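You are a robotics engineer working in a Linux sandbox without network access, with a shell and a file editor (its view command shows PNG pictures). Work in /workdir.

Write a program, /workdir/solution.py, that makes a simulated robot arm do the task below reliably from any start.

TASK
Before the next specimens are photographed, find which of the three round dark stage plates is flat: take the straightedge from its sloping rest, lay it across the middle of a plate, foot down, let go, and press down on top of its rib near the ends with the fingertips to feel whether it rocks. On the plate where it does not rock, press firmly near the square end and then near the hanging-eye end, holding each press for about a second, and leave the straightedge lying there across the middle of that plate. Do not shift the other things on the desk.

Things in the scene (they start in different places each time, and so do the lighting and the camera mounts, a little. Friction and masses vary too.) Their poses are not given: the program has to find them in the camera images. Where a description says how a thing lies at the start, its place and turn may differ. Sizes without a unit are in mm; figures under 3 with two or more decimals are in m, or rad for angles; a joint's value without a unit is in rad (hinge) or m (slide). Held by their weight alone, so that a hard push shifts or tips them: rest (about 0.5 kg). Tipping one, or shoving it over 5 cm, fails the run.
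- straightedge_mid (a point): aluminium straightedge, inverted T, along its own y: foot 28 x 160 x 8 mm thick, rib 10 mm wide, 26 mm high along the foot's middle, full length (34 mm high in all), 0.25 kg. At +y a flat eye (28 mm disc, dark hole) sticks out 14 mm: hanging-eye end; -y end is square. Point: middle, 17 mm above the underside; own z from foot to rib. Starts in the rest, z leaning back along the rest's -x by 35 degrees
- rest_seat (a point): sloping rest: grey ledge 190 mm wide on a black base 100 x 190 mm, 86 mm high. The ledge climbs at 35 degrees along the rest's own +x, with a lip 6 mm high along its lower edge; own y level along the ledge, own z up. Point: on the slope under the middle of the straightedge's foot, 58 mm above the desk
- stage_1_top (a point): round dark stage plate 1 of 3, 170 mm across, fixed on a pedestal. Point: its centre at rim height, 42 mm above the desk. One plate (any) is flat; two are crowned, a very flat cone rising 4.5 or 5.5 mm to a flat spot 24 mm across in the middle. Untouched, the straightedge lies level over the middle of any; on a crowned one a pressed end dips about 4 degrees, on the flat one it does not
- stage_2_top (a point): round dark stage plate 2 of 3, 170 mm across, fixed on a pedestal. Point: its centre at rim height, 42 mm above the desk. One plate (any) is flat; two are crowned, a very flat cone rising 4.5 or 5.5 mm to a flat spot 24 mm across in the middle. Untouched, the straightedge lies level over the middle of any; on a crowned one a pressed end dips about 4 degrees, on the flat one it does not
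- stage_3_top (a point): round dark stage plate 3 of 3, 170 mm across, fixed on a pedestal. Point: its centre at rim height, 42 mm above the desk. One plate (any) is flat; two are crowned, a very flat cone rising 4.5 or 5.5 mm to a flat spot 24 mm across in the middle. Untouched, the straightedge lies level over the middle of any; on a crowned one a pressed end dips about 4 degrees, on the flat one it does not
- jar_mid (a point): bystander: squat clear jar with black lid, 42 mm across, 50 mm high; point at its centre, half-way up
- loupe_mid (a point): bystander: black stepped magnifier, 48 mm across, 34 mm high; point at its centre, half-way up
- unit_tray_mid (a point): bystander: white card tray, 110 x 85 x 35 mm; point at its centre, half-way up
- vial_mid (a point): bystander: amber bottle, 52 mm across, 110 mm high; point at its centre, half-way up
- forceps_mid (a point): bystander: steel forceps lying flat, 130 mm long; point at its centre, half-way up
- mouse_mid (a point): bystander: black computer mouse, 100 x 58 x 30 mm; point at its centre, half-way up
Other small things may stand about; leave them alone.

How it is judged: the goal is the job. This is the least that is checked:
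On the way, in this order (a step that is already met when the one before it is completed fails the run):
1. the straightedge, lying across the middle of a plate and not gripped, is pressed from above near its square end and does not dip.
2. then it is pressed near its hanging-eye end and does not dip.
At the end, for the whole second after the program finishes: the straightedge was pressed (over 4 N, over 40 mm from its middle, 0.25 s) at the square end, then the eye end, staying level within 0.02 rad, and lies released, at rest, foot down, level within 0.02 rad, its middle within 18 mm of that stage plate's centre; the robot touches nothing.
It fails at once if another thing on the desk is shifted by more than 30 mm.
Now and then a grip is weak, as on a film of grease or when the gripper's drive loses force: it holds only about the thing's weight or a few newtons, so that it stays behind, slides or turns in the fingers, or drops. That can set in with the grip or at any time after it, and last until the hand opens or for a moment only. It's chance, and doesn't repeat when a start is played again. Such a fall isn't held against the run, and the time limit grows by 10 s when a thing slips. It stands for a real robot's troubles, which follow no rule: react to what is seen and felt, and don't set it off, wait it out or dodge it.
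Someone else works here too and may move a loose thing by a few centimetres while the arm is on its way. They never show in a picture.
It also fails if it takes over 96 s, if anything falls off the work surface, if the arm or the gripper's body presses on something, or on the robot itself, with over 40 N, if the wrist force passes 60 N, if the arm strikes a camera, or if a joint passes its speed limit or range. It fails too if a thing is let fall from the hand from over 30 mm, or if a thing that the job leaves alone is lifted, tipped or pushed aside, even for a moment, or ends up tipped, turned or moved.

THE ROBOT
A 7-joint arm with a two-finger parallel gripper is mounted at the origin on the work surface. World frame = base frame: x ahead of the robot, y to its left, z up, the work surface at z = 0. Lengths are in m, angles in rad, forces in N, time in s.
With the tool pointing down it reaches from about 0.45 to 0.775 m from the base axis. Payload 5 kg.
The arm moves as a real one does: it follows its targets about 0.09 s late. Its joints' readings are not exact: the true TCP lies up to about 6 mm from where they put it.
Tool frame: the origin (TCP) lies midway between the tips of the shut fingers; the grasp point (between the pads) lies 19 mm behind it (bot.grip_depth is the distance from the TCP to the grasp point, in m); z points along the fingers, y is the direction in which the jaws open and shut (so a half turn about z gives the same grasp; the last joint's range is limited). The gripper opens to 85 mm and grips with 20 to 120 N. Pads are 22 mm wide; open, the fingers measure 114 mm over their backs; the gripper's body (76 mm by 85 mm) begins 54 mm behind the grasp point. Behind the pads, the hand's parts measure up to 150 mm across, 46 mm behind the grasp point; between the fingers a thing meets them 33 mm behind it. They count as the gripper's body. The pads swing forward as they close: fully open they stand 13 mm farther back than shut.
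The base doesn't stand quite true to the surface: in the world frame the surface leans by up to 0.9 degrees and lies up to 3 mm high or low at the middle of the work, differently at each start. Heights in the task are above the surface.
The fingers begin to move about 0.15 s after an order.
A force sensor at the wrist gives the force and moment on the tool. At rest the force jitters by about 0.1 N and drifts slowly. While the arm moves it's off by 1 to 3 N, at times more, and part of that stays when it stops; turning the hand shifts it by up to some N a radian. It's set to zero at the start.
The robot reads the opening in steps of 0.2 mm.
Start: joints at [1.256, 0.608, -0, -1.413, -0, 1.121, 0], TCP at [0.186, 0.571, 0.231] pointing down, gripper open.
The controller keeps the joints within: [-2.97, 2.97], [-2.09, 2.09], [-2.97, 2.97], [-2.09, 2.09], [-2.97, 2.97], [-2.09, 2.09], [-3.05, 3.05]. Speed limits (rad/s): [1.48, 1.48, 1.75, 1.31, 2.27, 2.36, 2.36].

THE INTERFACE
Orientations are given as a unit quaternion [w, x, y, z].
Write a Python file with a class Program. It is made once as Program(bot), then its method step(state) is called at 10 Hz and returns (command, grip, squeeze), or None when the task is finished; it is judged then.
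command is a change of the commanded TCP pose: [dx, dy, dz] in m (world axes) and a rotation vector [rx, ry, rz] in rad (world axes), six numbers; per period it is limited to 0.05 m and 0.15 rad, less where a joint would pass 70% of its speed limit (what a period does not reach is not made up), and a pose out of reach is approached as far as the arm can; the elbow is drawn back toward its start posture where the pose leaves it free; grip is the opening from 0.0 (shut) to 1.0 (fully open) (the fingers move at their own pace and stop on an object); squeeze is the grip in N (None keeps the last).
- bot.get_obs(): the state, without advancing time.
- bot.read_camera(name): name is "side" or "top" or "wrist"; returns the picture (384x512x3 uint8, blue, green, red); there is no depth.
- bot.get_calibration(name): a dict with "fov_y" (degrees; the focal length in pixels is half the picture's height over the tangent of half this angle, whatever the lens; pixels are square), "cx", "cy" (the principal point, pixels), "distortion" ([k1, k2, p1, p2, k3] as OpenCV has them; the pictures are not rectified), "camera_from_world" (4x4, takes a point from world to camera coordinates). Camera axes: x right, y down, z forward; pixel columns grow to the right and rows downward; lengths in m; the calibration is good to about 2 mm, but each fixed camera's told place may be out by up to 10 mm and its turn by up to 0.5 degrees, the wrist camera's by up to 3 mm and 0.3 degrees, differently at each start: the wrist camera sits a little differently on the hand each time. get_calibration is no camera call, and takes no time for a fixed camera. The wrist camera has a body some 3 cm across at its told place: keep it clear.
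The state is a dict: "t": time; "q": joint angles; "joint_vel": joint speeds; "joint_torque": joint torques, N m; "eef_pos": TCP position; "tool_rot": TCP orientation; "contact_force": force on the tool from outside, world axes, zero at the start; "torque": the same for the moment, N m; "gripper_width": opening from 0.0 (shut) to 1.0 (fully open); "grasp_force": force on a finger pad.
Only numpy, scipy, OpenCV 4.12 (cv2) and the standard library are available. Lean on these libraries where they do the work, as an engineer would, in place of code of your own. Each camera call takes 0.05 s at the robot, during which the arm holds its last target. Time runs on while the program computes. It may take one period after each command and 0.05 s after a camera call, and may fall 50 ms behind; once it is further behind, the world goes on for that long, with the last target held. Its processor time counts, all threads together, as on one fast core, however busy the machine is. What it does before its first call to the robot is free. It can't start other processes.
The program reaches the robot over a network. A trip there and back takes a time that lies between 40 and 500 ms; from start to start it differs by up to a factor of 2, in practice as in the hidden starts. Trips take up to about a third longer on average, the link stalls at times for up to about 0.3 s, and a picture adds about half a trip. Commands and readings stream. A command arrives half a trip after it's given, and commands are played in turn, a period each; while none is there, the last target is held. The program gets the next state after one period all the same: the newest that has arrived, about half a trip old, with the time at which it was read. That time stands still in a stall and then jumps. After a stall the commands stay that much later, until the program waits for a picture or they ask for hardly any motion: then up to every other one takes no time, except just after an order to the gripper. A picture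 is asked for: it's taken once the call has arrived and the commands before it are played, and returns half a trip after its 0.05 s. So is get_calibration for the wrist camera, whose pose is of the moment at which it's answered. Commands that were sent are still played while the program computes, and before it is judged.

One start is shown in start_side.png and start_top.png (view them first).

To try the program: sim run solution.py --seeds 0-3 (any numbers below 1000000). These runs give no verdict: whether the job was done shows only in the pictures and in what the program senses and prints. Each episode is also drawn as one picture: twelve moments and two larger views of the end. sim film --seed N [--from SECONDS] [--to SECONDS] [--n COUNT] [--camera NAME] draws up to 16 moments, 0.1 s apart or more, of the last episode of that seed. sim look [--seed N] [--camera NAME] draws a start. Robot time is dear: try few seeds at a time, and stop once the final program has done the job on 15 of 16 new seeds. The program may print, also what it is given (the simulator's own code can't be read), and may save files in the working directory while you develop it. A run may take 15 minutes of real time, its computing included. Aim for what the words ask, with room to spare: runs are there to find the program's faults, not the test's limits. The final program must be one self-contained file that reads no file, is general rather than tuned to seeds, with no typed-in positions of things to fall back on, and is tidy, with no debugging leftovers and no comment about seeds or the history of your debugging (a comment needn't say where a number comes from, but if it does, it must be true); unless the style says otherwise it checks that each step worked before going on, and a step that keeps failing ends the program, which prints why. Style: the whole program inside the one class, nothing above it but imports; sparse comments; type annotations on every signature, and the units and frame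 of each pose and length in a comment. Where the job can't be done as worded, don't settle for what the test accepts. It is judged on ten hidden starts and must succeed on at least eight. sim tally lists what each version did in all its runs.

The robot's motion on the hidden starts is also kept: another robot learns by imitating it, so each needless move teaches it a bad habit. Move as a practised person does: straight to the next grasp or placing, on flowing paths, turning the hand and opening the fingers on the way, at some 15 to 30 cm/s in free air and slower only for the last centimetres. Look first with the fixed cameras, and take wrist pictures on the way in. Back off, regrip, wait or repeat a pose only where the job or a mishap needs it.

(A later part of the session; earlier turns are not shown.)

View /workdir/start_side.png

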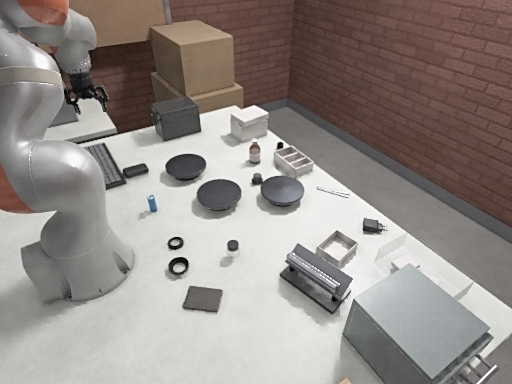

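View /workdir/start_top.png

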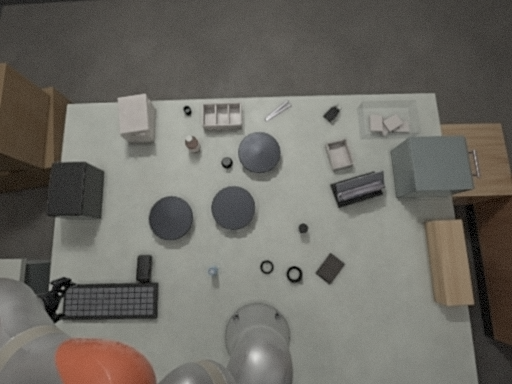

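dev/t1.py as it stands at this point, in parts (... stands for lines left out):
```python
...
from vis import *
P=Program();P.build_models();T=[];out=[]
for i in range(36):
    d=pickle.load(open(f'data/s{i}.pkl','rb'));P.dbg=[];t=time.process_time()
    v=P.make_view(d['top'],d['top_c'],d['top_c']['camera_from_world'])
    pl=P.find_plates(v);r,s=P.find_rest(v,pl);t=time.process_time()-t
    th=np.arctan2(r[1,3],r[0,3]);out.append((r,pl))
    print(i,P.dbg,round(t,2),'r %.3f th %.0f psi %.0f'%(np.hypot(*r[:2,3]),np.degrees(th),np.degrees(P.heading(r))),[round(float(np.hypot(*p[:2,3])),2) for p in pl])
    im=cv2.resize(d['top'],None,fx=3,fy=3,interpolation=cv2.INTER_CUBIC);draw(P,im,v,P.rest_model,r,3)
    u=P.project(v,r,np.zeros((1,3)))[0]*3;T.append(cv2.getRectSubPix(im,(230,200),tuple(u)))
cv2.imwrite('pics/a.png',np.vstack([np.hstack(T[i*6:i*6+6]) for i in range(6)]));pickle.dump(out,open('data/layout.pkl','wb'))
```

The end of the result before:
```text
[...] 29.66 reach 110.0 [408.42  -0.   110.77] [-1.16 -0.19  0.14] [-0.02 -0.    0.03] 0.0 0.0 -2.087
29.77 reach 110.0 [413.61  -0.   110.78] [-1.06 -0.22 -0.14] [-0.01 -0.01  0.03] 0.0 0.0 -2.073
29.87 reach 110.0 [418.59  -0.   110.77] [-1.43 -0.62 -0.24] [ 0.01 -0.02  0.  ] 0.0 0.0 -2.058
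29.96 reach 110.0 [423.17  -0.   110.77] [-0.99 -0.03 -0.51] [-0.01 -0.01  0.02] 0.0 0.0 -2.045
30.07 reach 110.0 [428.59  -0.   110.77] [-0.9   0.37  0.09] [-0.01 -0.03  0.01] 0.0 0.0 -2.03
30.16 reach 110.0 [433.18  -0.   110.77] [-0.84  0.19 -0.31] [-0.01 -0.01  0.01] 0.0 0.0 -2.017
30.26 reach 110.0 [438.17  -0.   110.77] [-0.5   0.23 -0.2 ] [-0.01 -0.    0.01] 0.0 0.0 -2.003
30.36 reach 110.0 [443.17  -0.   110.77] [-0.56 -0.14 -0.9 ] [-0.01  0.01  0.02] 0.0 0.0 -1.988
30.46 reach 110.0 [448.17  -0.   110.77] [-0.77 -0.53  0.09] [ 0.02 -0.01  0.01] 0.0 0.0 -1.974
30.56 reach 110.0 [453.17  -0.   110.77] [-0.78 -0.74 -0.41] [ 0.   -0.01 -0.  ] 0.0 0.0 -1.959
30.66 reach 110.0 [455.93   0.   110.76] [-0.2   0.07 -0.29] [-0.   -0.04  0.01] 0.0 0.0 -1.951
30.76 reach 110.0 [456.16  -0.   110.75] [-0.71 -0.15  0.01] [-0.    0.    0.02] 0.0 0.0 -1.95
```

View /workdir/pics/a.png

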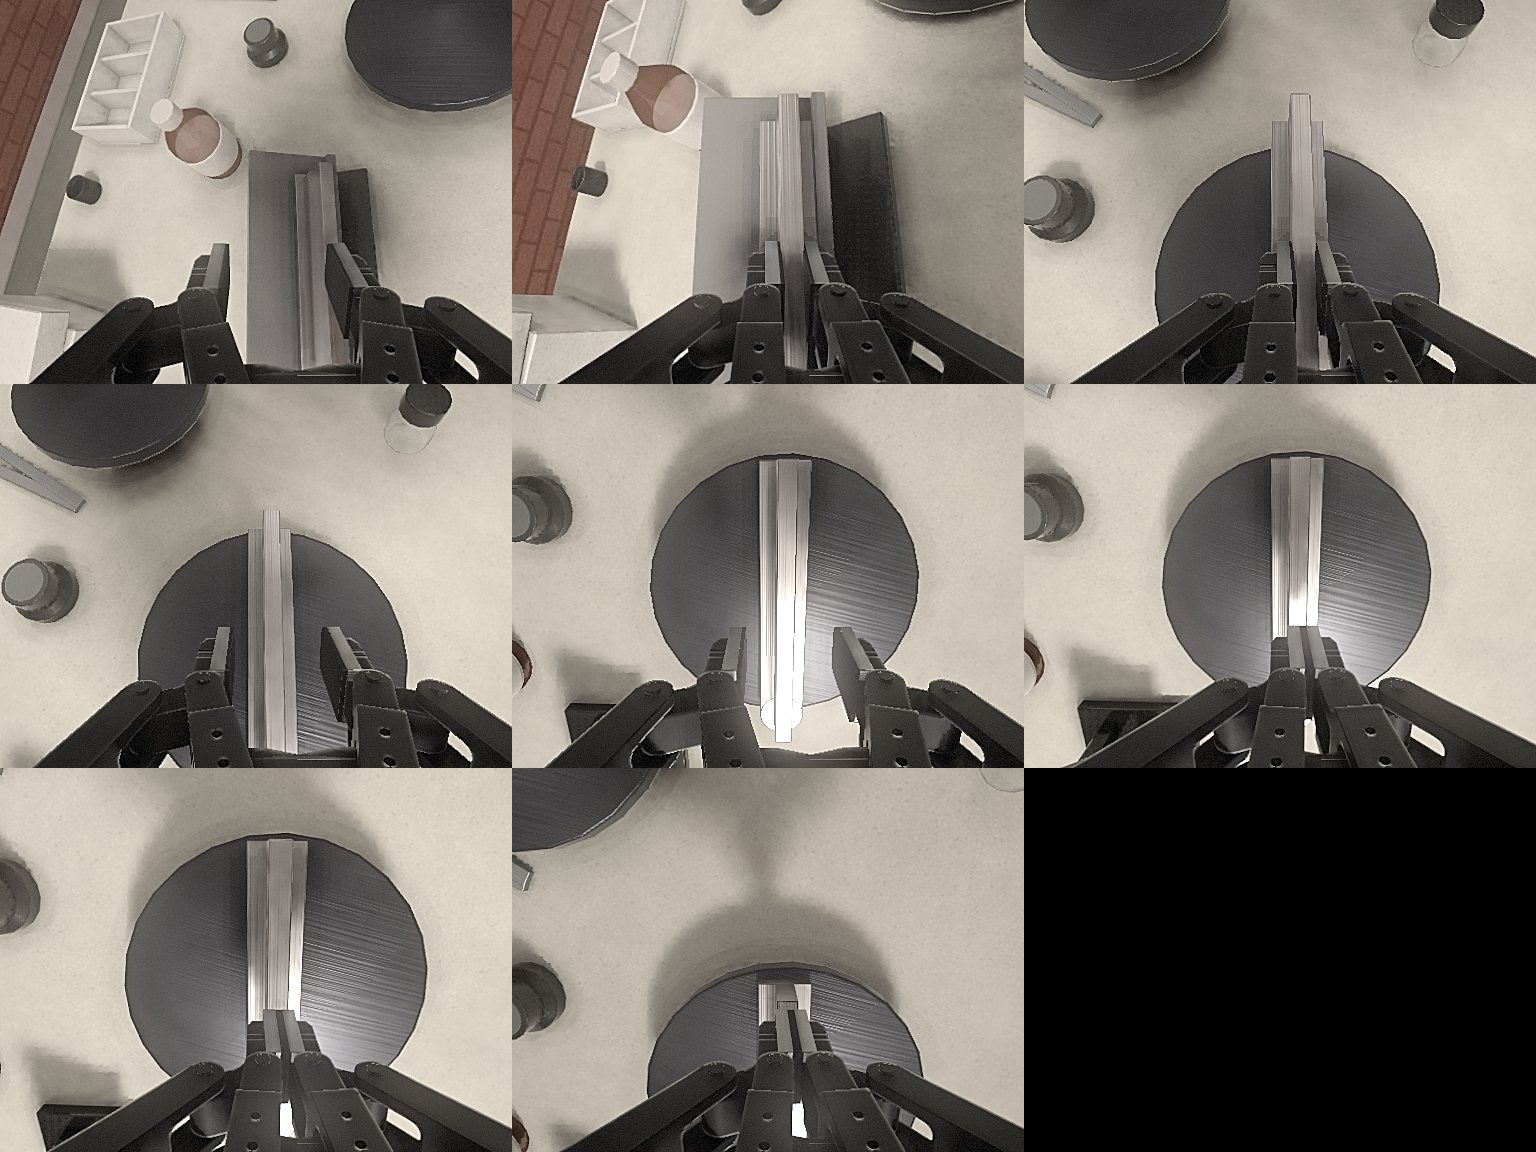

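```bash
cd /workdir; python3 - <<'E'
src=open('dev/vis.py').read()
vis=src[src.index('#VIS')+5:src.index('    def find_plates')]
head='''from __future__ import annotations

import itertools
from typing import Any, Callable, Generator, Sequence

import cv2
import numpy as np
from scipy.ndimage import convolve1d
from scipy.spatial.transform import Rotation as Rot


class Program:
    """Lays the straightedge (the "bar") on one plate after another until it does not rock.

    Lengths are in m, angles in rad, forces in N. Poses are 4x4 matrices in the world frame unless
    a comment says otherwise. The origin of the bar is the middle of its underside (y to the eye,
    z to the rib), that of the rest its seat, that of a plate its centre at rim height.
    """

    SLOPE = np.radians(35.0)
    PLATE_R, PLATE_Z, SEAT_Z, CROWN = 0.085, 0.042, 0.058, 0.0055  # m; heights above the desk
    HALF_LEN, RIB_TOP, BALANCE_Y, PRESS_Y = 0.080, 0.034, 0.002, 0.067  # m, bar frame
    CARRY_Z = 0.150  # m, world: TCP height at which the bar clears the bottle
    ROCK_TRAVEL = 0.0018  # m that an end must give under a light touch to count as rocking
    PRESS_FORCE, SQUEEZE = 10.0, 70.0
    STROKE, PICK_GAP, RELEASE_GAP = 0.085, 0.046, 0.032  # m between the pads

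    LINKS = (0.0, 0.36, 0.0, 0.42, 0.0, 0.40, 0.0)  # m up to each joint from the one before
    AXES = np.array([(0, 0, 1), (0, 1, 0), (0, 0, 1), (0, -1, 0), (0, 0, 1), (0, 1, 0), (0, 0, 1)], float)
    HAND = 0.2994  # m, wrist centre to TCP
    MIN_SPAN, MAX_SPAN = 0.419, 0.795  # m, shoulder to wrist centre
    JOINT_SPEED = np.array([1.48, 1.48, 1.75, 1.31, 2.27, 2.36, 2.36])
    FAST, SLOW = 0.28, 0.07  # m/s
    UP = np.array([0.0, 0.0, 1.0])

    def __init__(self, bot: Any) -> None:
        self.bot = bot
        self.build_models()
        self.state = bot.get_obs()
        self.target = self.tool()
        self.gap = self.STROKE
        self.wrist_calib = bot.get_calibration("wrist")
        self.mount = self.wrist_calib["camera_from_world"] @ self.tool()  # camera from tool
        self.rest: np.ndarray | None = None
        self.plates: list[np.ndarray] = []
        self.held = np.eye(4)  # bar pose in the tool frame
        self.rib_bias: float | None = None  # m, felt minus seen height of the rib
        self.job = self.run()

    def step(self, state: dict) -> tuple[np.ndarray, float, float] | None:
        self.state = state
        try:
            goal = next(self.job)
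        except StopIteration:
            return None
        except RuntimeError as reason:
            print(f"Stopped: {reason}")
            return None
        command = np.r_[goal[:3, 3] - self.target[:3, 3], self.turn(self.target, goal)]
        self.target = goal
        return command, self.gap / self.STROKE, self.SQUEEZE

    # ----------------------------------------------------------------- the job

    def run(self) -> Generator:
        self.survey()
        bar = yield from self.inspect_rest()
        for index in self.tour(bar):
            for _ in range(2):
                bar = yield from self.lay_across(bar, index)
                if (yield from self.rocks(bar)):
                    print(f"The plate at {self.plates[index][:2, 3].round(3)} rocks.")
                    break
                bar = yield from self.withdraw(bar)
                if np.linalg.norm((bar - self.plates[index])[:2, 3]) < 0.014:
                    print(f"The plate at {self.plates[index][:2, 3].round(3)} is flat; the straightedge lies on it.")
                    return
            else:
                raise RuntimeError("the straightedge keeps sliding off the middle when pressed")
        raise RuntimeError("the straightedge rocked on every plate")

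    def survey(self) -> None:
        views = []
        for name in ("top", "side"):
            calib = self.bot.get_calibration(name)
            views.append(self.make_view(self.bot.read_camera(name), calib, calib["camera_from_world"]))
        self.plates = self.find_plates(*views)
        self.rest = self.find_rest(*views)

    def tour(self, bar: np.ndarray) -> tuple[int, ...]:
        """The order of plates with the shortest expected carry."""
        def expected(order: tuple[int, ...]) -> float:
            stops = np.array([bar[:2, 3]] + [self.plates[i][:2, 3] for i in order])
            return float(np.linalg.norm(np.diff(stops, axis=0), axis=1) @ (3, 2, 1))
        return min(itertools.permutations(range(3)), key=expected)

    def inspect_rest(self) -> Generator:
        for _ in range(3):
            grasp = self.plan_grasp(self.rest @ self.slope)
            view_pose = self.from_polar(self.to_polar(grasp) * (1, 1, 1, 1, 0.55, 0.4))
            view_pose = self.within_reach(view_pose @ self.pose((-0.008, 0, -0.105)))
            yield from self.move([(view_pose, self.FAST)])
            bar = self.fit_rest((yield from self.photograph()))
            if bar is not None and np.linalg.norm((bar - grasp)[:2, 3]) < 0.06:
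                return bar
            if bar is None:
                self.rest = self.find_rest(*self.fixed_views())
        raise RuntimeError("the straightedge was not found in its rest")

    def lay_across(self, bar: np.ndarray, index: int) -> Generator:
        for _ in range(5):
            if (yield from self.pick(bar)) and (yield from self.carry(index)):
                bar = yield from self.set_down(self.plates[index])
                if bar is not None:
                    off = (np.linalg.inv(bar) @ self.plates[index])[:2, 3]
                    if abs(off[0]) < 0.009 and abs(off[1]) < 0.007:
                        return bar
                    print("The straightedge lies off the middle; laying it again.")
                    continue
            print("The straightedge is not where it should be; looking for it.")
            bar = yield from self.find_again()
        raise RuntimeError("the straightedge could not be laid across the plate")

    def plan_grasp(self, bar: np.ndarray) -> np.ndarray:
        """Jaws square to the rib; the hand leans along the rib only as far as the elbow's range demands."""
        needed = self.MIN_SPAN + (0.010 if bar[2, 2] < 0.95 else -0.002)
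        options = []
        for side, lean in itertools.product((1, -1), np.radians(np.arange(-46, 47, 2))):
            if side * lean < -0.3:  # the camera would hang low
                continue
            grasp = (bar @ self.pose((0, self.BALANCE_Y + 0.008 * np.sin(lean), 0.0145 + 0.01 * abs(np.sin(lean))),
                                     (lean, 0, 0)) @ self.hand_on_bar(side))
            span = self.span(grasp)
            twist = self.to_polar(grasp)[3]
            short = max(needed - span, span - self.MAX_SPAN, 0)
            options.append((1000 * short + 6 * abs(lean) + abs(twist - self.to_polar(self.target)[3])
                            + 50 * max(abs(twist) - 2.7, 0), grasp))
        return min(options, key=lambda option: option[0])[1]

    def pick(self, bar: np.ndarray) -> Generator:
        grasp = self.plan_grasp(bar)
        above = grasp @ self.pose((0, 0, -0.034))
        path = [(above, self.FAST * 0.6), (grasp, self.SLOW)]
        if self.target[2, 3] < above[2, 3]:
            path.insert(0, (self.raised(self.target, above[2, 3] - self.target[2, 3]), self.SLOW))
        yield from self.move(path, gaps={0.0 if len(path) == 2 else 0.1: self.PICK_GAP})
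        yield from self.arrive(0.004)
        self.held = np.linalg.inv(grasp) @ bar
        for _ in range(2):
            self.gap = 0.0
            yield from self.wait_for(lambda: self.opening() < 0.004 or (
                self.opening() < 0.013 and self.state["grasp_force"] > self.SQUEEZE / 2), 1.2)
            if self.holding() and self.state["grasp_force"] > self.SQUEEZE / 2:
                return True
            if not self.holding():
                return False
            print("The grip is weak; gripping again.")
            yield from self.release()
        return False

    def plan_placing(self, plate: np.ndarray) -> np.ndarray:
        """Bar pose on the plate that turns the wrist least and keeps both ends in reach."""
        now = self.target @ self.held
        swing = np.arctan2(plate[1, 3], plate[0, 3]) - np.arctan2(now[1, 3], now[0, 3])
        upright = self.hand_on_bar(np.sign(self.held[0, 1]))
        options = []
        for turn in np.radians(np.arange(-90, 91, 3)):
            bar = self.pose(plate[:3, 3], (0, 0, self.heading(now) + swing / 2 + turn))
            tools = [bar @ np.linalg.inv(self.held)]
            tools += [bar @ self.pose((0, y, self.RIB_TOP)) @ upright for y in (-self.PRESS_Y, self.PRESS_Y)]
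            spans = np.array([self.span(tool) for tool in tools])
            short = max(self.MIN_SPAN + 0.012 - spans.min(), spans.max() - self.MAX_SPAN + 0.03, 0)
            options.append((abs(turn) + 200 * short + 50 * max(abs(self.to_polar(tools[0])[3]) - 2.5, 0), bar))
        return min(options, key=lambda option: option[0])[1]

    def carry(self, index: int) -> Generator:
        """Brings the bar above a plate and measures both; False if the bar is lost on the way."""
        hover = self.raised(self.plan_placing(self.plates[index]), 0.055) @ np.linalg.inv(self.held)
        path = [(self.raised(self.target, 0.02), self.FAST / 2), (hover, self.FAST * 0.7)]
        if np.linalg.norm((hover - self.target)[:2, 3]) > 0.04:
            path[1:1] = [(self.raised(pose, self.CARRY_Z - pose[2, 3]), self.FAST) for pose in (self.target, hover)]
        if not (yield from self.move(path, while_true=self.holding)):
            return False
        view = yield from self.photograph()
        if not self.holding():
            return False
        self.fit_held(view)
        self.fit_plate(view, index)
        return True

    def set_down(self, plate: np.ndarray) -> Generator:
        bar = self.pose(plate[:3, 3], (0, 0, self.heading(self.target @ self.held)))
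        tool = bar @ np.linalg.inv(self.held)
        outward = np.r_[tool[:2, 3], 0] / np.linalg.norm(tool[:2, 3])
        tool[:3, 3] += outward * np.clip(self.MIN_SPAN - self.span(tool), 0, 0.007)
        start = self.raised(tool, self.CROWN + 0.003)
        path = [(self.raised(start, 0.012), self.FAST / 2), (start, self.SLOW)]
        if not (yield from self.move(path, while_true=self.holding)):
            return None
        loads = [self.state["contact_force"][2]]
        for _ in range(90):
            yield self.creep(0.0008)
            loads.append(self.state["contact_force"][2])
            settled = self.tool()[2, 3] < start[2, 3] - 0.0003
            if (loads[-1] - np.median(loads[-6:-1]) > (1.9 if settled else 5.0)
                    or self.target[2, 3] < tool[2, 3] - 0.005 or not self.holding()):
                break
        self.dbg("touch", (self.tool()[2, 3] - tool[2, 3]) * 1e3, loads[-1] - np.median(loads[-6:-1]))
        landed = self.tool()
        self.gap = self.RELEASE_GAP
        yield self.raised(self.target, landed[2, 3] - self.target[2, 3])
        yield from self.wait_for(lambda: self.opening() > 0.013, 1.2)
        bar = landed @ self.held
        bar[2, 3] = np.clip(bar[2, 3], plate[2, 3], plate[2, 3] + self.CROWN + 0.003)
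        clear = self.fingertips_at(bar, 0.0, 0.016)
        yield from self.move([(self.raised(self.target, 0.012), self.FAST / 2), (clear, self.FAST / 2)])
        return self.fit_lying((yield from self.photograph()), bar)

    def release(self) -> Generator:
        self.gap = self.RELEASE_GAP
        yield from self.wait_for(lambda: self.opening() > 0.016, 1.2)

    def fingertips_at(self, bar: np.ndarray, along: float, height: float) -> np.ndarray:
        """Upright tool pose at a place along the rib (m, bar frame) and a height (m) above its top."""
        side = np.sign(self.target[:3, 0] @ bar[:3, 1])
        spot = (0, along, self.RIB_TOP + (self.rib_bias or 0.0) + height)
        return self.within_reach(bar @ self.pose(spot) @ self.hand_on_bar(side))

    def rocks(self, bar: np.ndarray) -> Generator:
        """Presses the square end, then the eye end; stops at the first that dips."""
        self.gap = 0.0
        for along in (-self.PRESS_Y, self.PRESS_Y):
            start = self.fingertips_at(bar, along, 0.005 if self.rib_bias is None else 0.0032)
            over = self.raised(start, 0.012)
            path = [(over, self.FAST * 0.6), (start, self.SLOW * 0.7)]
            if along > 0:
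                path.insert(0, (self.raised(self.target, 0.014), self.SLOW))
            yield from self.move(path)
            yield from self.wait_for(lambda: self.opening() < 0.002, 1.0)
            touch_z, dip = yield from self.feel(start[2, 3] - 0.018)
            self.dbg("feel", along, (start[2, 3] - touch_z) * 1e3, dip * 1e3)
            self.rib_bias = touch_z - bar[2, 3] - self.RIB_TOP
            if dip > self.ROCK_TRAVEL:
                return True
            yield from self.hold_press()
        return False

    def feel(self, floor: float) -> Generator:
        """Sinks until the rib resists or gives way; returns the height of first touch and the give (m)."""
        touch_z = None
        unloaded = self.state["contact_force"][2]
        for _ in range(120):
            height, pad = self.tool()[2, 3], self.state["grasp_force"]
            firm = pad > 2.0 or self.state["contact_force"][2] - unloaded > 6.0
            if touch_z is None and (pad > 0.05 or firm):
                touch_z = height
            if touch_z is not None and (firm or touch_z - height > self.ROCK_TRAVEL + 0.0003):
                return touch_z, touch_z - height
            if height < floor:
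                break
            yield self.creep(0.0007)
        yield from self.move([(self.raised(self.target, 0.05), self.FAST / 2)])
        raise RuntimeError("the fingertips did not find the rib")

    def hold_press(self) -> Generator:
        yield self.raised(self.target, self.tool()[2, 3] - 0.00022 - self.target[2, 3])
        since = self.state["t"]
        for count in range(40):
            force = 2 * self.state["grasp_force"]
            if force < self.PRESS_FORCE * 0.55:
                since = self.state["t"]
            if self.state["t"] - since > 0.75:
                return
            nudge = np.clip((force - self.PRESS_FORCE) * 5e-6, -5e-5, 5e-5) if count > 2 else 0.0
            yield self.raised(self.target, nudge)
        raise RuntimeError("the press could not be held")

    def withdraw(self, bar: np.ndarray) -> Generator:
        yield from self.move([(self.raised(self.target, 0.025), self.FAST / 2),
                              (self.fingertips_at(bar, 0.0, 0.065), self.FAST * 0.7)])
        seen = self.fit_lying((yield from self.photograph()), bar)
        return seen if seen is not None else (yield from self.find_again())

    def find_again(self) -> Generator:
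        self.gap = self.STROKE
        yield from self.move([(self.raised(self.target, 0.07), self.FAST)])
        yield from self.photograph()
        raise RuntimeError("lost")

    def dbg(self, *a: Any) -> None:
        pass

    # ------------------------------------------------------------------ motion

    def tool(self) -> np.ndarray:
        return self.pose(self.state["eef_pos"], Rot.from_quat(self.state["tool_rot"], scalar_first=True).as_rotvec())

    def opening(self) -> float:
        return self.state["gripper_width"] * self.STROKE

    def holding(self) -> bool:
        return 0.005 < self.opening() < 0.016

    def wait_for(self, done: Callable[[], bool], seconds: float) -> Generator:
        for _ in range(round(seconds * 10)):
            if done():
                return
            yield self.target

    def creep(self, lead: float) -> np.ndarray:
        """One step down. The arm is stiff: staying within lead (m) of its last reading bounds the force."""
        room = self.target[2, 3] - (self.tool()[2, 3] - lead)
        return self.raised(self.target, -np.clip(room, 0, lead * 0.4))

    def arrive(self, tolerance: float) -> Generator:
        """Waits until the hand is within tolerance (m) of its target, making up any shortfall."""
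        goal = self.target

        def there() -> bool:
            return (np.linalg.norm((self.tool() - goal)[:3, 3]) < tolerance
                    and np.linalg.norm(self.turn(self.tool(), goal)) < 8 * tolerance)

        for _ in range(3):
            yield from self.wait_for(there, 0.9)
            if there():
                return
            self.dbg("SHORTFALL", (self.tool() - goal)[:3, 3] * 1e3)
            self.target = self.tool()
            yield from self.move([(goal, self.SLOW)])
        raise RuntimeError("the arm does not reach its target")

    def move(self, path: list[tuple[np.ndarray, float]], gaps: dict[float, float] | None = None,
             while_true: Callable[[], bool] | None = None) -> Generator:
        """One flowing move through (pose, speed in m/s) waypoints; brakes and returns False if while_true fails."""
        plan = self.trajectory(path)
        for count, row in enumerate(plan):
            for when, gap in (gaps or {}).items():
                if count >= 10 * when:
                    self.gap = gap
            if while_true is not None and not while_true():
                stride = row - plan[max(count - 1, 0)]
                for share in (-0.3, 0.1, 0.25):
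                    yield self.within_reach(self.from_polar(row + share * stride))
                return False
            yield self.within_reach(self.from_polar(row))
        return True

    def trajectory(self, path: list[tuple[np.ndarray, float]]) -> np.ndarray:
        """Polar poses, one per period: legs timed for hand and joint speed, then smoothed into one another."""
        rows, times = [self.to_polar(self.target)], [0.0]
        joints, before = np.array(self.state["q"]), self.target
        for goal, speed in path:
            first, last = rows[-1], self.to_polar(goal)
            pieces = int(np.ceil(np.max(np.abs(last - first) / (0.03, 0.06, 0.03, 0.12, 0.06, 0.06)) + 1e-6))
            for row in np.linspace(first, last, pieces + 1)[1:]:
                pose = self.within_reach(self.from_polar(row))
                change = np.r_[(pose - before)[:3, 3], self.turn(before, pose)]
                jacobian = self.jacobian(joints)
                joint_step = jacobian.T @ np.linalg.solve(jacobian @ jacobian.T + 1e-4 * np.eye(6), change)
                times.append(times[-1] + max(np.linalg.norm(change[:3]) / speed, np.linalg.norm(change[3:]) / 1.2,
                                             np.max(np.abs(joint_step) / self.JOINT_SPEED) / 0.52, 1e-4))
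                rows.append(row)
                joints, before = joints + joint_step, pose
        fine = 0.02
        ticks = np.arange(0, 5 * np.ceil((times[-1] + 0.38) / 0.1) + 1) * fine
        raw = np.column_stack([np.interp(ticks - 0.2, times, column) for column in np.transpose(rows)])
        window = np.hanning(25)[2:-2]
        plan = convolve1d(raw, window / window.sum(), axis=0, mode="nearest")[5::5]
        plan[-1] = rows[-1]
        return plan

    def jacobian(self, joints: np.ndarray) -> np.ndarray:
        frame, axes, origins = np.eye(4), [], []
        for length, axis, angle in zip(self.LINKS, self.AXES, joints):
            frame = frame @ self.pose((0, 0, length), axis * angle)
            axes.append(frame[:3, :3] @ axis)
            origins.append(frame[:3, 3])
        tcp = frame[:3, 3] + self.HAND * frame[:3, 2]
        return np.hstack([np.cross(axes, tcp - np.array(origins)), axes]).T

    def span(self, tool: np.ndarray) -> float:
        return float(np.linalg.norm(tool[:3, 3] - self.HAND * tool[:3, 2] - self.LINKS[1] * self.UP))

    def within_reach(self, tool: np.ndarray) -> np.ndarray:
        """Swings the hand about its TCP where the wrist would come too near the shoulder."""
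        tool = tool.copy()
        for _ in range(4):
            short = self.MIN_SPAN - 0.002 - self.span(tool)
            if short <= 1e-5:
                break
            axis = np.cross(self.UP, tool[:3, 3]) / np.linalg.norm(tool[:2, 3])
            tool[:3, :3] = self.pose(rotvec=axis * short / self.HAND)[:3, :3] @ tool[:3, :3]
        return tool

    def to_polar(self, tool: np.ndarray) -> np.ndarray:
        """Radius, bearing and height of the TCP, then twist from the bearing, roll and lean of the hand."""
        x, y, z = tool[:3, 3]
        bearing = np.arctan2(y, x)
        turn = self.pose(rotvec=(0, 0, -bearing))[:3, :3] @ tool[:3, :3] * (1, -1, -1)
        return np.r_[np.hypot(x, y), bearing, z, Rot.from_matrix(turn).as_euler("ZXY")]

    @staticmethod
    def from_polar(row: np.ndarray) -> np.ndarray:
        radius, bearing, z, twist, roll, lean = row
        tool = np.eye(4)
        tool[:3, :3] = Rot.from_euler("ZXY", (bearing + twist, roll, lean)).as_matrix() * (1, -1, -1)
        tool[:3, 3] = radius * np.cos(bearing), radius * np.sin(bearing), z
        return tool

    @staticmethod
    def hand_on_bar(side: float) -> np.ndarray:
        """Tool pose in the bar frame, jaws across the rib, camera toward the eye (+1) or away from it (-1)."""
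        return np.array([[0, side, 0, 0], [side, 0, 0, 0], [0, 0, -1, 0], [0, 0, 0, 1]], float)

    def raised(self, pose: np.ndarray, height: float) -> np.ndarray:
        return self.pose(height * self.UP) @ pose

'''
tail='''    def peaks(self, fit: np.ndarray, grid: np.ndarray, count: int, apart: float) -> list[tuple[int, int]]:
        fit = np.where(np.abs(np.hypot(grid[..., 0], grid[..., 1]) - 0.59) < 0.2, fit, -1.0)
        cells = []
        for _ in range(count):
            cells.append(np.unravel_index(fit.argmax(), fit.shape))
            fit[np.linalg.norm(grid - grid[cells[-1]], axis=2) < apart] = -1.0
        return cells

    def confirm(self, side: dict, model: dict, pose: np.ndarray) -> float:
        return self.search(side, model, pose, [(0.021, 0.003), (0.021, 0.003)] + [(0, 0)] * 4)[1]

    def find_plates(self, top: dict, side: dict) -> list[np.ndarray]:
        plan, grid = self.plan_view(top, self.PLATE_Z)
        angle = np.linspace(0, 2 * np.pi, 40, endpoint=False)
        spokes = np.c_[np.cos(angle), np.sin(angle)]
        fit = self.dark_shape(plan, spokes * self.PLATE_R / 0.005, spokes, 1.5)
        found = []
        for cell in self.peaks(fit, grid, 7, 1.7 * self.PLATE_R):
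            plate, score = self.refine(top, self.plate_model, self.pose(grid[cell]), (0.01, 0.01) + (1e-5,) * 4)
            found.append(((score + self.confirm(side, self.plate_model, plate)) / 2, plate))
        found.sort(key=lambda item: -item[0])
        self.dbg("plates", np.array([f[0] for f in found]))
        if found[2][0] < 0.4:
            raise RuntimeError("the three plates were not found")
        return [plate for _, plate in found[:3]]

    def find_rest(self, top: dict, side: dict) -> np.ndarray:
        """The rest is taken to face the robot: its ledge climbs away from the base."""
        plan, grid = self.plan_view(top, 0.04)
        rim = np.array([(s * 10, t) for s in (-1, 1) for t in np.linspace(-15, 15, 6)]
                       + [(t, s * 19) for s in (-1, 1) for t in np.linspace(-6, 6, 4)])
        outward = np.sign(rim) * (np.abs(rim) == (10, 19))
        yaws = np.radians(np.arange(-90, 90, 10))
        turns = [self.pose(rotvec=(0, 0, yaw))[:2, :2].T for yaw in yaws]
        fits = np.array([self.dark_shape(plan, rim @ turn, outward @ turn, 3) for turn in turns])
        fit = fits.max(0)
        for plate in self.plates:
            fit[np.linalg.norm(grid - plate[:3, 3], axis=2) < 0.12] = -1.0
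        found = []
        for cell in self.peaks(fit, grid, 5, 0.05):
            rest = self.pose((*grid[cell][:2], self.SEAT_Z), (0, 0, yaws[fits[:, cell[0], cell[1]].argmax()]))
            if rest[:2, 0] @ rest[:2, 3] < 0:
                rest = rest @ self.pose(rotvec=(0, 0, np.pi))
            rest, _ = self.search(top, self.rest_model, rest @ self.pose((-0.008, 0, 0)),
                                  [(0.028, 0.004), (0.02, 0.005), (0, 0), (0, 0), (0, 0), (0.24, 0.06)])
            rest, score = self.refine(top, self.rest_model, rest, (0.01, 0.01, 1e-5, 1e-5, 1e-5, 0.1))
            found.append(((score + self.confirm(side, self.rest_model, rest)) / 2, rest))
        score, rest = max(found, key=lambda item: item[0])
        self.dbg("rest", np.array([f[0] for f in found]), rest[:3, 3], self.heading(rest))
        if score < 0.4:
            raise RuntimeError("the rest was not found")
        return rest

    def photograph(self) -> Generator:
        yield self.target
        image = self.bot.read_camera("wrist")
        self.state = self.bot.get_obs()
        tool = self.tool()
        if np.abs(self.state["joint_vel"]).max() < 0.02 and np.linalg.norm((tool - self.target)[:3, 3]) > 0.0005:
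            self.dbg("RESYNC", (tool - self.target)[:3, 3] * 1e3)
            self.target = tool
        view = self.make_view(image, self.wrist_calib, self.mount @ np.linalg.inv(tool))
        half_gap = self.opening() / 2
        for side in (-1, 1):  # boxes about the pads and the links behind them, tool frame
            view["hiders"] += [(tool @ self.pose((0, side * (half_gap + 0.006), -0.025)), (0.013, 0.007, 0.025)),
                               (tool @ self.pose((0, side * (half_gap / 2 + 0.042), -0.07)), (0.021, 0.036, 0.03))]
        view["hiders"].append((tool @ self.pose((0, 0, -0.11)), (0.038, 0.06, 0.04)))
        return view

    def fit_rest(self, view: dict) -> np.ndarray | None:
        """Updates the rest's pose from a wrist picture and returns the pose of the bar in it."""
        rest, _ = self.search(view, self.rest_model, self.rest,
                              [(0.06, 0.003), (0.06, 0.006), (0, 0), (0, 0), (0, 0), (0.21, 0.03)])
        rest, _ = self.search(view, self.rest_model, rest,
                              [(0.004, 0.001), (0.009, 0.0015), (0.006, 0.003), (0, 0), (0, 0), (0.024, 0.012)])
        rest, score = self.refine(view, self.rest_model, rest, (0.005, 0.005, 0.005, 0.008, 0.008, 0.05))
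        self.dbg("fit_rest", score, (rest - self.rest)[:3, 3] * 1e3, self.heading(rest) - self.heading(self.rest))
        if score < 0.42:
            return None
        self.rest = rest
        found = []
        for yaw in (0.0, np.pi):
            bar, _ = self.search(view, self.bar_model, rest @ self.slope @ self.pose(rotvec=(0, 0, yaw)),
                                 [(0.002, 0.001), (0.022, 0.001), (0, 0), (0, 0), (0, 0), (0, 0)])
            found.append(self.refine(view, self.bar_model, bar, (0.001, 0.004, 0.0005, 0.002, 0.002, 0.008)))
            self.dbg("  bar", found[-1][1], (np.linalg.inv(rest @ self.slope) @ found[-1][0])[:3, 3] * 1e3)
        bar, score = max(found, key=lambda item: item[1])
        return bar if score > 0.33 else None

    def fit_held(self, view: dict) -> None:
        """Measures the bar in the fingers, where it may have slid or turned."""
        tool = self.tool()
        bar, _ = self.search(view, self.bar_model, tool @ self.held, [(0.004, 0.0005), (0.003, 0.001)] + [(0, 0)] * 4)
        bar, score = self.refine(view, self.bar_model, bar, (0.002, 0.002, 0.0003, 0.002, 0.002, 0.01))
        slid, _ = self.search(view, self.bar_model, bar,
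                              [(0, 0), (0.02, 0.002), (0.018, 0.003), (0.6, 0.04), (0, 0), (0, 0)])
        slid, slid_score = self.refine(view, self.bar_model, slid, (0.001, 0.004, 0.004, 0.04, 0.002, 0.005))
        d = np.linalg.inv(tool @ self.held)
        self.dbg("held", score, (d @ bar)[:3, 3] * 1e3, slid_score, (d @ slid)[:3, 3] * 1e3, (d @ slid)[2, 1])
        if slid_score > score + 0.07:
            print("The straightedge has shifted in the fingers.")
            bar = slid
        self.held = np.linalg.inv(tool) @ bar
        # The jaws centre the rib, so what offset shows across them is the camera mount's.
        across = self.pose((0, (self.held @ (0, 0, 0.024, 1))[1], 0))
        self.mount, self.held = self.mount @ across, np.linalg.inv(across) @ self.held
        view["from_world"] = self.mount @ np.linalg.inv(tool)
        view["hiders"].append((tool @ self.held @ self.pose((0, 0, 0.015)), (0.016, 0.096, 0.02)))

    def fit_plate(self, view: dict, index: int) -> None:
        plate, _ = self.search(view, self.plate_model, self.plates[index],
                               [(0.03, 0.002), (0.03, 0.002), (0.009, 0.003)] + [(0, 0)] * 3)
        plate, score = self.refine(view, self.plate_model, plate, (0.005,) * 3 + (1e-5,) * 3)
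        self.dbg("plate", score, (plate - self.plates[index])[:3, 3] * 1e3)
        if score < 0.4:
            raise RuntimeError("the plate was not recognised from above")
        self.plates[index] = plate

    def fit_lying(self, view: dict, guess: np.ndarray) -> np.ndarray | None:
        """Pose of a bar that should lie level near the guess."""
        guess = self.pose(guess[:3, 3], (0, 0, self.heading(guess)))
        bar, _ = self.search(view, self.bar_model, guess,
                             [(0.008, 0.001), (0.021, 0.0015), (0, 0), (0, 0), (0, 0), (0.075, 0.015)])
        bar, score = self.refine(view, self.bar_model, bar, (0.003, 0.003, 1e-4, 1e-5, 1e-5, 0.02))
        self.dbg("lying", score, (np.linalg.inv(guess) @ bar)[:3, 3] * 1e3)
        return bar if score > 0.38 else None
'''
open('solution.py','w').write(head+vis+tail)
E
cat > dev/wrap.py <<'E'


import pickle as _pk, os as _os
np.set_printoptions(precision=2,suppress=True,linewidth=200)
_P=Program
class Program(_P):
    def __init__(s,bot):
        s.log=[];s.pics=[];s.notes=[]
        super().__init__(bot)
    def dbg(s,*a):
        print('%5.1f'%s.state['t'],*[round(float(x),3) if isinstance(x,(float,np.floating)) else x for x in a])
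    def make_view(s,im,c,T):
        s.pics.append(dict(im=im,c=c,T=T,state=s.state,held=s.held.copy(),rest=s.rest,plates=list(s.plates),mount=s.mount.copy()))
        return super().make_view(im,c,T)
    def step(s,st):
        try: r=super().step(st)
        except Exception:
            import traceback; print(traceback.format_exc()); r=None
        s.log.append(dict(st,cmd=s.target.copy(),gap=s.gap))
        if r is None or len(s.log)==900: _pk.dump((s.log,s.pics),open('/workdir/data/r%s.pkl'%SEED,'wb'))
        return r
E
cat > dev/go.sh <<'E'
#!/bin/bash
# usage: go.sh seed...   runs solution.py with logging
cd /workdir
for s in "$@"; do (cat solution.py dev/wrap.py ${EXTRA}; echo "SEED=$s") > dev/run_$s.py; sim run dev/run_$s.py --seeds $s; rm dev/run_$s.py; done
E
chmod +x dev/go.sh
cat > dev/t1.py <<'E'
import sys,pickle,time; sys.path.insert(0,'.')
from solution import *
np.set_printoptions(precision=2,suppress=True,linewidth=200)
def draw(P,im,v,model,pose,sc,col=(0,0,255)):
    for u in P.project(v,pose,P.outline(v,model,pose)[0]): cv2.circle(im,tuple(np.rint((u+.5)*sc-.5).astype(int).tolist()),1,col,-1)
P=Program.__new__(Program);P.build_models();T=[];out=[];P.dbg=lambda *a:print(*a[:2],end=' ')
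for i in range(36):
    d=pickle.load(open(f'data/s{i}.pkl','rb'));t=time.process_time()
    v,w=[P.make_view(d[n],d[n+'_c'],d[n+'_c']['camera_from_world']) for n in('top','side')]
    P.plates=pl=P.find_plates(v,w);r=P.find_rest(v,w);t=time.process_time()-t
    th=np.arctan2(r[1,3],r[0,3]);out.append((r,pl))
    print(i,round(t,2),'r %.3f th %.0f psi %.0f'%(np.hypot(*r[:2,3]),np.degrees(th),np.degrees(P.heading(r))))
    im=cv2.resize(d['top'],None,fx=3,fy=3,interpolation=cv2.INTER_CUBIC);draw(P,im,v,P.rest_model,r,3)
    u=P.project(v,r,np.zeros((1,3)))[0]*3;T.append(cv2.getRectSubPix(im,(230,200),tuple(u)))
cv2.imwrite('pics/a.png',np.vstack([np.hstack(T[i*6:i*6+6]) for i in range(6)]));pickle.dump(out,open('data/layout.pkl','wb'))
E
python3 dev/t1.py
```

View /workdir/pics/a.png

```text
plates [0.82 0.82 0.8  0.35 0.33 0.29 0.28] rest [0.61 0.3  0.37 0.3  0.3 ] 0 0.45 r 0.703 th 15 psi -50
plates [0.81 0.8  0.79 0.33 0.31 0.27 0.25] rest [0.74 0.47 0.27 0.3  0.56] 1 0.38 r 0.565 th -49 psi 7
plates [0.82 0.81 0.8  0.37 0.36 0.31 0.26] rest [0.6  0.33 0.38 0.49 0.32] 2 0.32 r 0.583 th 43 psi -17
plates [0.79 0.74 0.74 0.38 0.36 0.32 0.31] rest [0.64 0.5  0.42 0.36 0.27] 3 0.32 r 0.674 th 25 psi -5
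plates [0.84 0.83 0.81 0.33 0.31 0.29 0.29] rest [0.72 0.44 0.3  0.3  0.5 ] 4 0.3 r 0.551 th -38 psi 8
plates [0.86 0.86 0.76 0.41 0.4  0.34 0.3 ] rest [0.64 0.33 0.34 0.56 0.39] 5 0.33 r 0.688 th 20 psi -23
plates [0.86 0.84 0.81 0.41 0.33 0.31 0.28] rest [0.7  0.31 0.52 0.27 0.35] 6 0.39 r 0.657 th 42 psi 13
plates [0.81 0.8  0.79 0.36 0.36 0.27 0.27] rest [0.7  0.45 0.28 0.51 0.38] 7 0.39 r 0.546 th -32 psi 4
plates [0.87 0.86 0.86 0.34 0.29 0.26 0.09] rest [0.66 0.24 0.51 0.27 0.48] 8 0.35 r 0.488 th 31 psi 6
plates [0.84 0.8  0.78 0.37 0.28 0.27 0.25] rest [0.65 0.36 0.28 0.19 0.41] 9 0.4 r 0.675 th 29 psi 10
plates [0.77 0.76 0.76 0.36 0.31 0.26 0.23] rest [0.63 0.31 0.3  0.45 0.29] 10 0.37 r 0.478 th -33 psi -26
plates [0.83 0.81 0.81 0.29 0.26 0.26 0.18] rest [0.68 0.31 0.26 0.47 0.47] 11 0.39 r 0.579 th -47 psi -8
plates [0.84 0.82 0.76 0.31 0.3  0.28 0.15] rest [0.71 0.15 0.3  0.2  0.43] 12 0.32 r 0.596 th -31 psi -6
plates [0.78 0.77 0.61 0.4  0.28 0.26 0.2 ] rest [0.69 0.44 0.29 0.3  0.23] 13 0.29 r 0.485 th -24 psi -18
plates [0.84 0.83 0.81 0.32 0.29 0.25 0.2 ] rest [0.71 0.33 0.24 0.48 0.32] 14 0.3 r 0.523 th -25 psi 40
plates [0.85 0.81 0.75 0.32 0.29 0.26 0.18] rest [0.73 0.33 0.29 0.28 0.29] 15 0.32 r 0.651 th -30 psi -22
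plates [0.87 0.87 0.83 0.31 0.28 0.19 0.16] rest [0.73 0.26 0.49 0.46 0.44] 16 0.3 r 0.517 th -34 psi 22
plates [0.83 0.81 0.81 0.34 0.29 0.28 0.27] rest [0.7  0.31 0.42 0.29 0.36] 17 0.32 r 0.545 th -44 psi -2
plates [0.86 0.82 0.81 0.34 0.31 0.25 0.16] rest [0.71 0.3  0.45 0.34 0.27] 18 0.33 r 0.565 th -38 psi -3
plates [0.83 0.82 0.79 0.29 0.25 0.2  0.2 ] rest [0.69 0.32 0.43 0.37 0.34] 19 0.33 r 0.612 th -43 psi -17
plates [0.85 0.84 0.82 0.35 0.3  0.27 0.08] rest [0.71 0.41 0.49 0.27 0.27] 20 0.32 r 0.549 th 25 psi 18
plates [0.76 0.75 0.75 0.3  0.3  0.25 0.23] rest [0.67 0.38 0.27 0.47 0.42] 21 0.31 r 0.670 th 35 psi -0
plates [0.73 0.72 0.7  0.36 0.34 0.31 0.28] rest [0.64 0.48 0.33 0.29 0.29] 22 0.49 r 0.529 th -50 psi -0
plates [0.82 0.82 0.76 0.37 0.35 0.27 0.18] rest [0.73 0.47 0.27 0.65 0.34] 23 0.33 r 0.632 th -30 psi -4
plates [0.81 0.8  0.77 0.37 0.34 0.32 0.28] rest [0.62 0.54 0.26 0.39 0.32] 24 0.34 r 0.640 th 20 psi 7
plates [0.78 0.73 0.48 0.37 0.31 0.29 0.24] rest [0.68 0.43 0.26 0.46 0.26] 25 0.39 r 0.515 th 24 psi -4
plates [0.84 0.82 0.82 0.3  0.28 0.28 0.26] rest [0.72 0.29 0.47 0.38 0.28] 26 0.46 r 0.636 th -37 psi 19
plates [0.82 0.82 0.77 0.35 0.33 0.27 0.18] rest [0.64 0.45 0.25 0.34 0.49] 27 0.44 r 0.686 th -34 psi 9
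plates [0.85 0.8  0.78 0.38 0.29 0.29 0.17] rest [0.74 0.5  0.35 0.29 0.5 ] 28 0.48 r 0.665 th -35 psi -29
plates [0.76 0.75 0.63 0.35 0.3  0.28 0.24] rest [0.67 0.34 0.27 0.39 0.43] 29 0.47 r 0.452 th -38 psi -19
plates [0.84 0.83 0.8  0.36 0.31 0.24 0.23] rest [0.7  0.33 0.24 0.19 0.15] 30 0.45 r 0.625 th 34 psi 33
plates [0.83 0.83 0.82 0.31 0.28 0.27 0.25] rest [0.67 0.29 0.48 0.34 0.46] 31 0.45 r 0.547 th -35 psi 11
plates [0.8  0.78 0.76 0.36 0.28 0.27 0.21] rest [0.67 0.45 0.31 0.37 0.19] 32 0.44 r 0.664 th 23 psi -29
plates [0.8  0.78 0.76 0.33 0.28 0.25 0.24] rest [0.65 0.33 0.29 0.44 0.21] 33 0.42 r 0.528 th -37 psi 17
plates [0.78 0.77 0.75 0.31 0.24 0.24 0.23] rest [0.66 0.37 0.43 0.29 0.26] 34 0.32 r 0.544 th 35 psi 5
plates [0.82 0.82 0.81 0.32 0.28 0.28 0.21] rest [0.46 0.44 0.3  0.31 0.26] 35 0.32 r 0.491 th 73 psi 1
```

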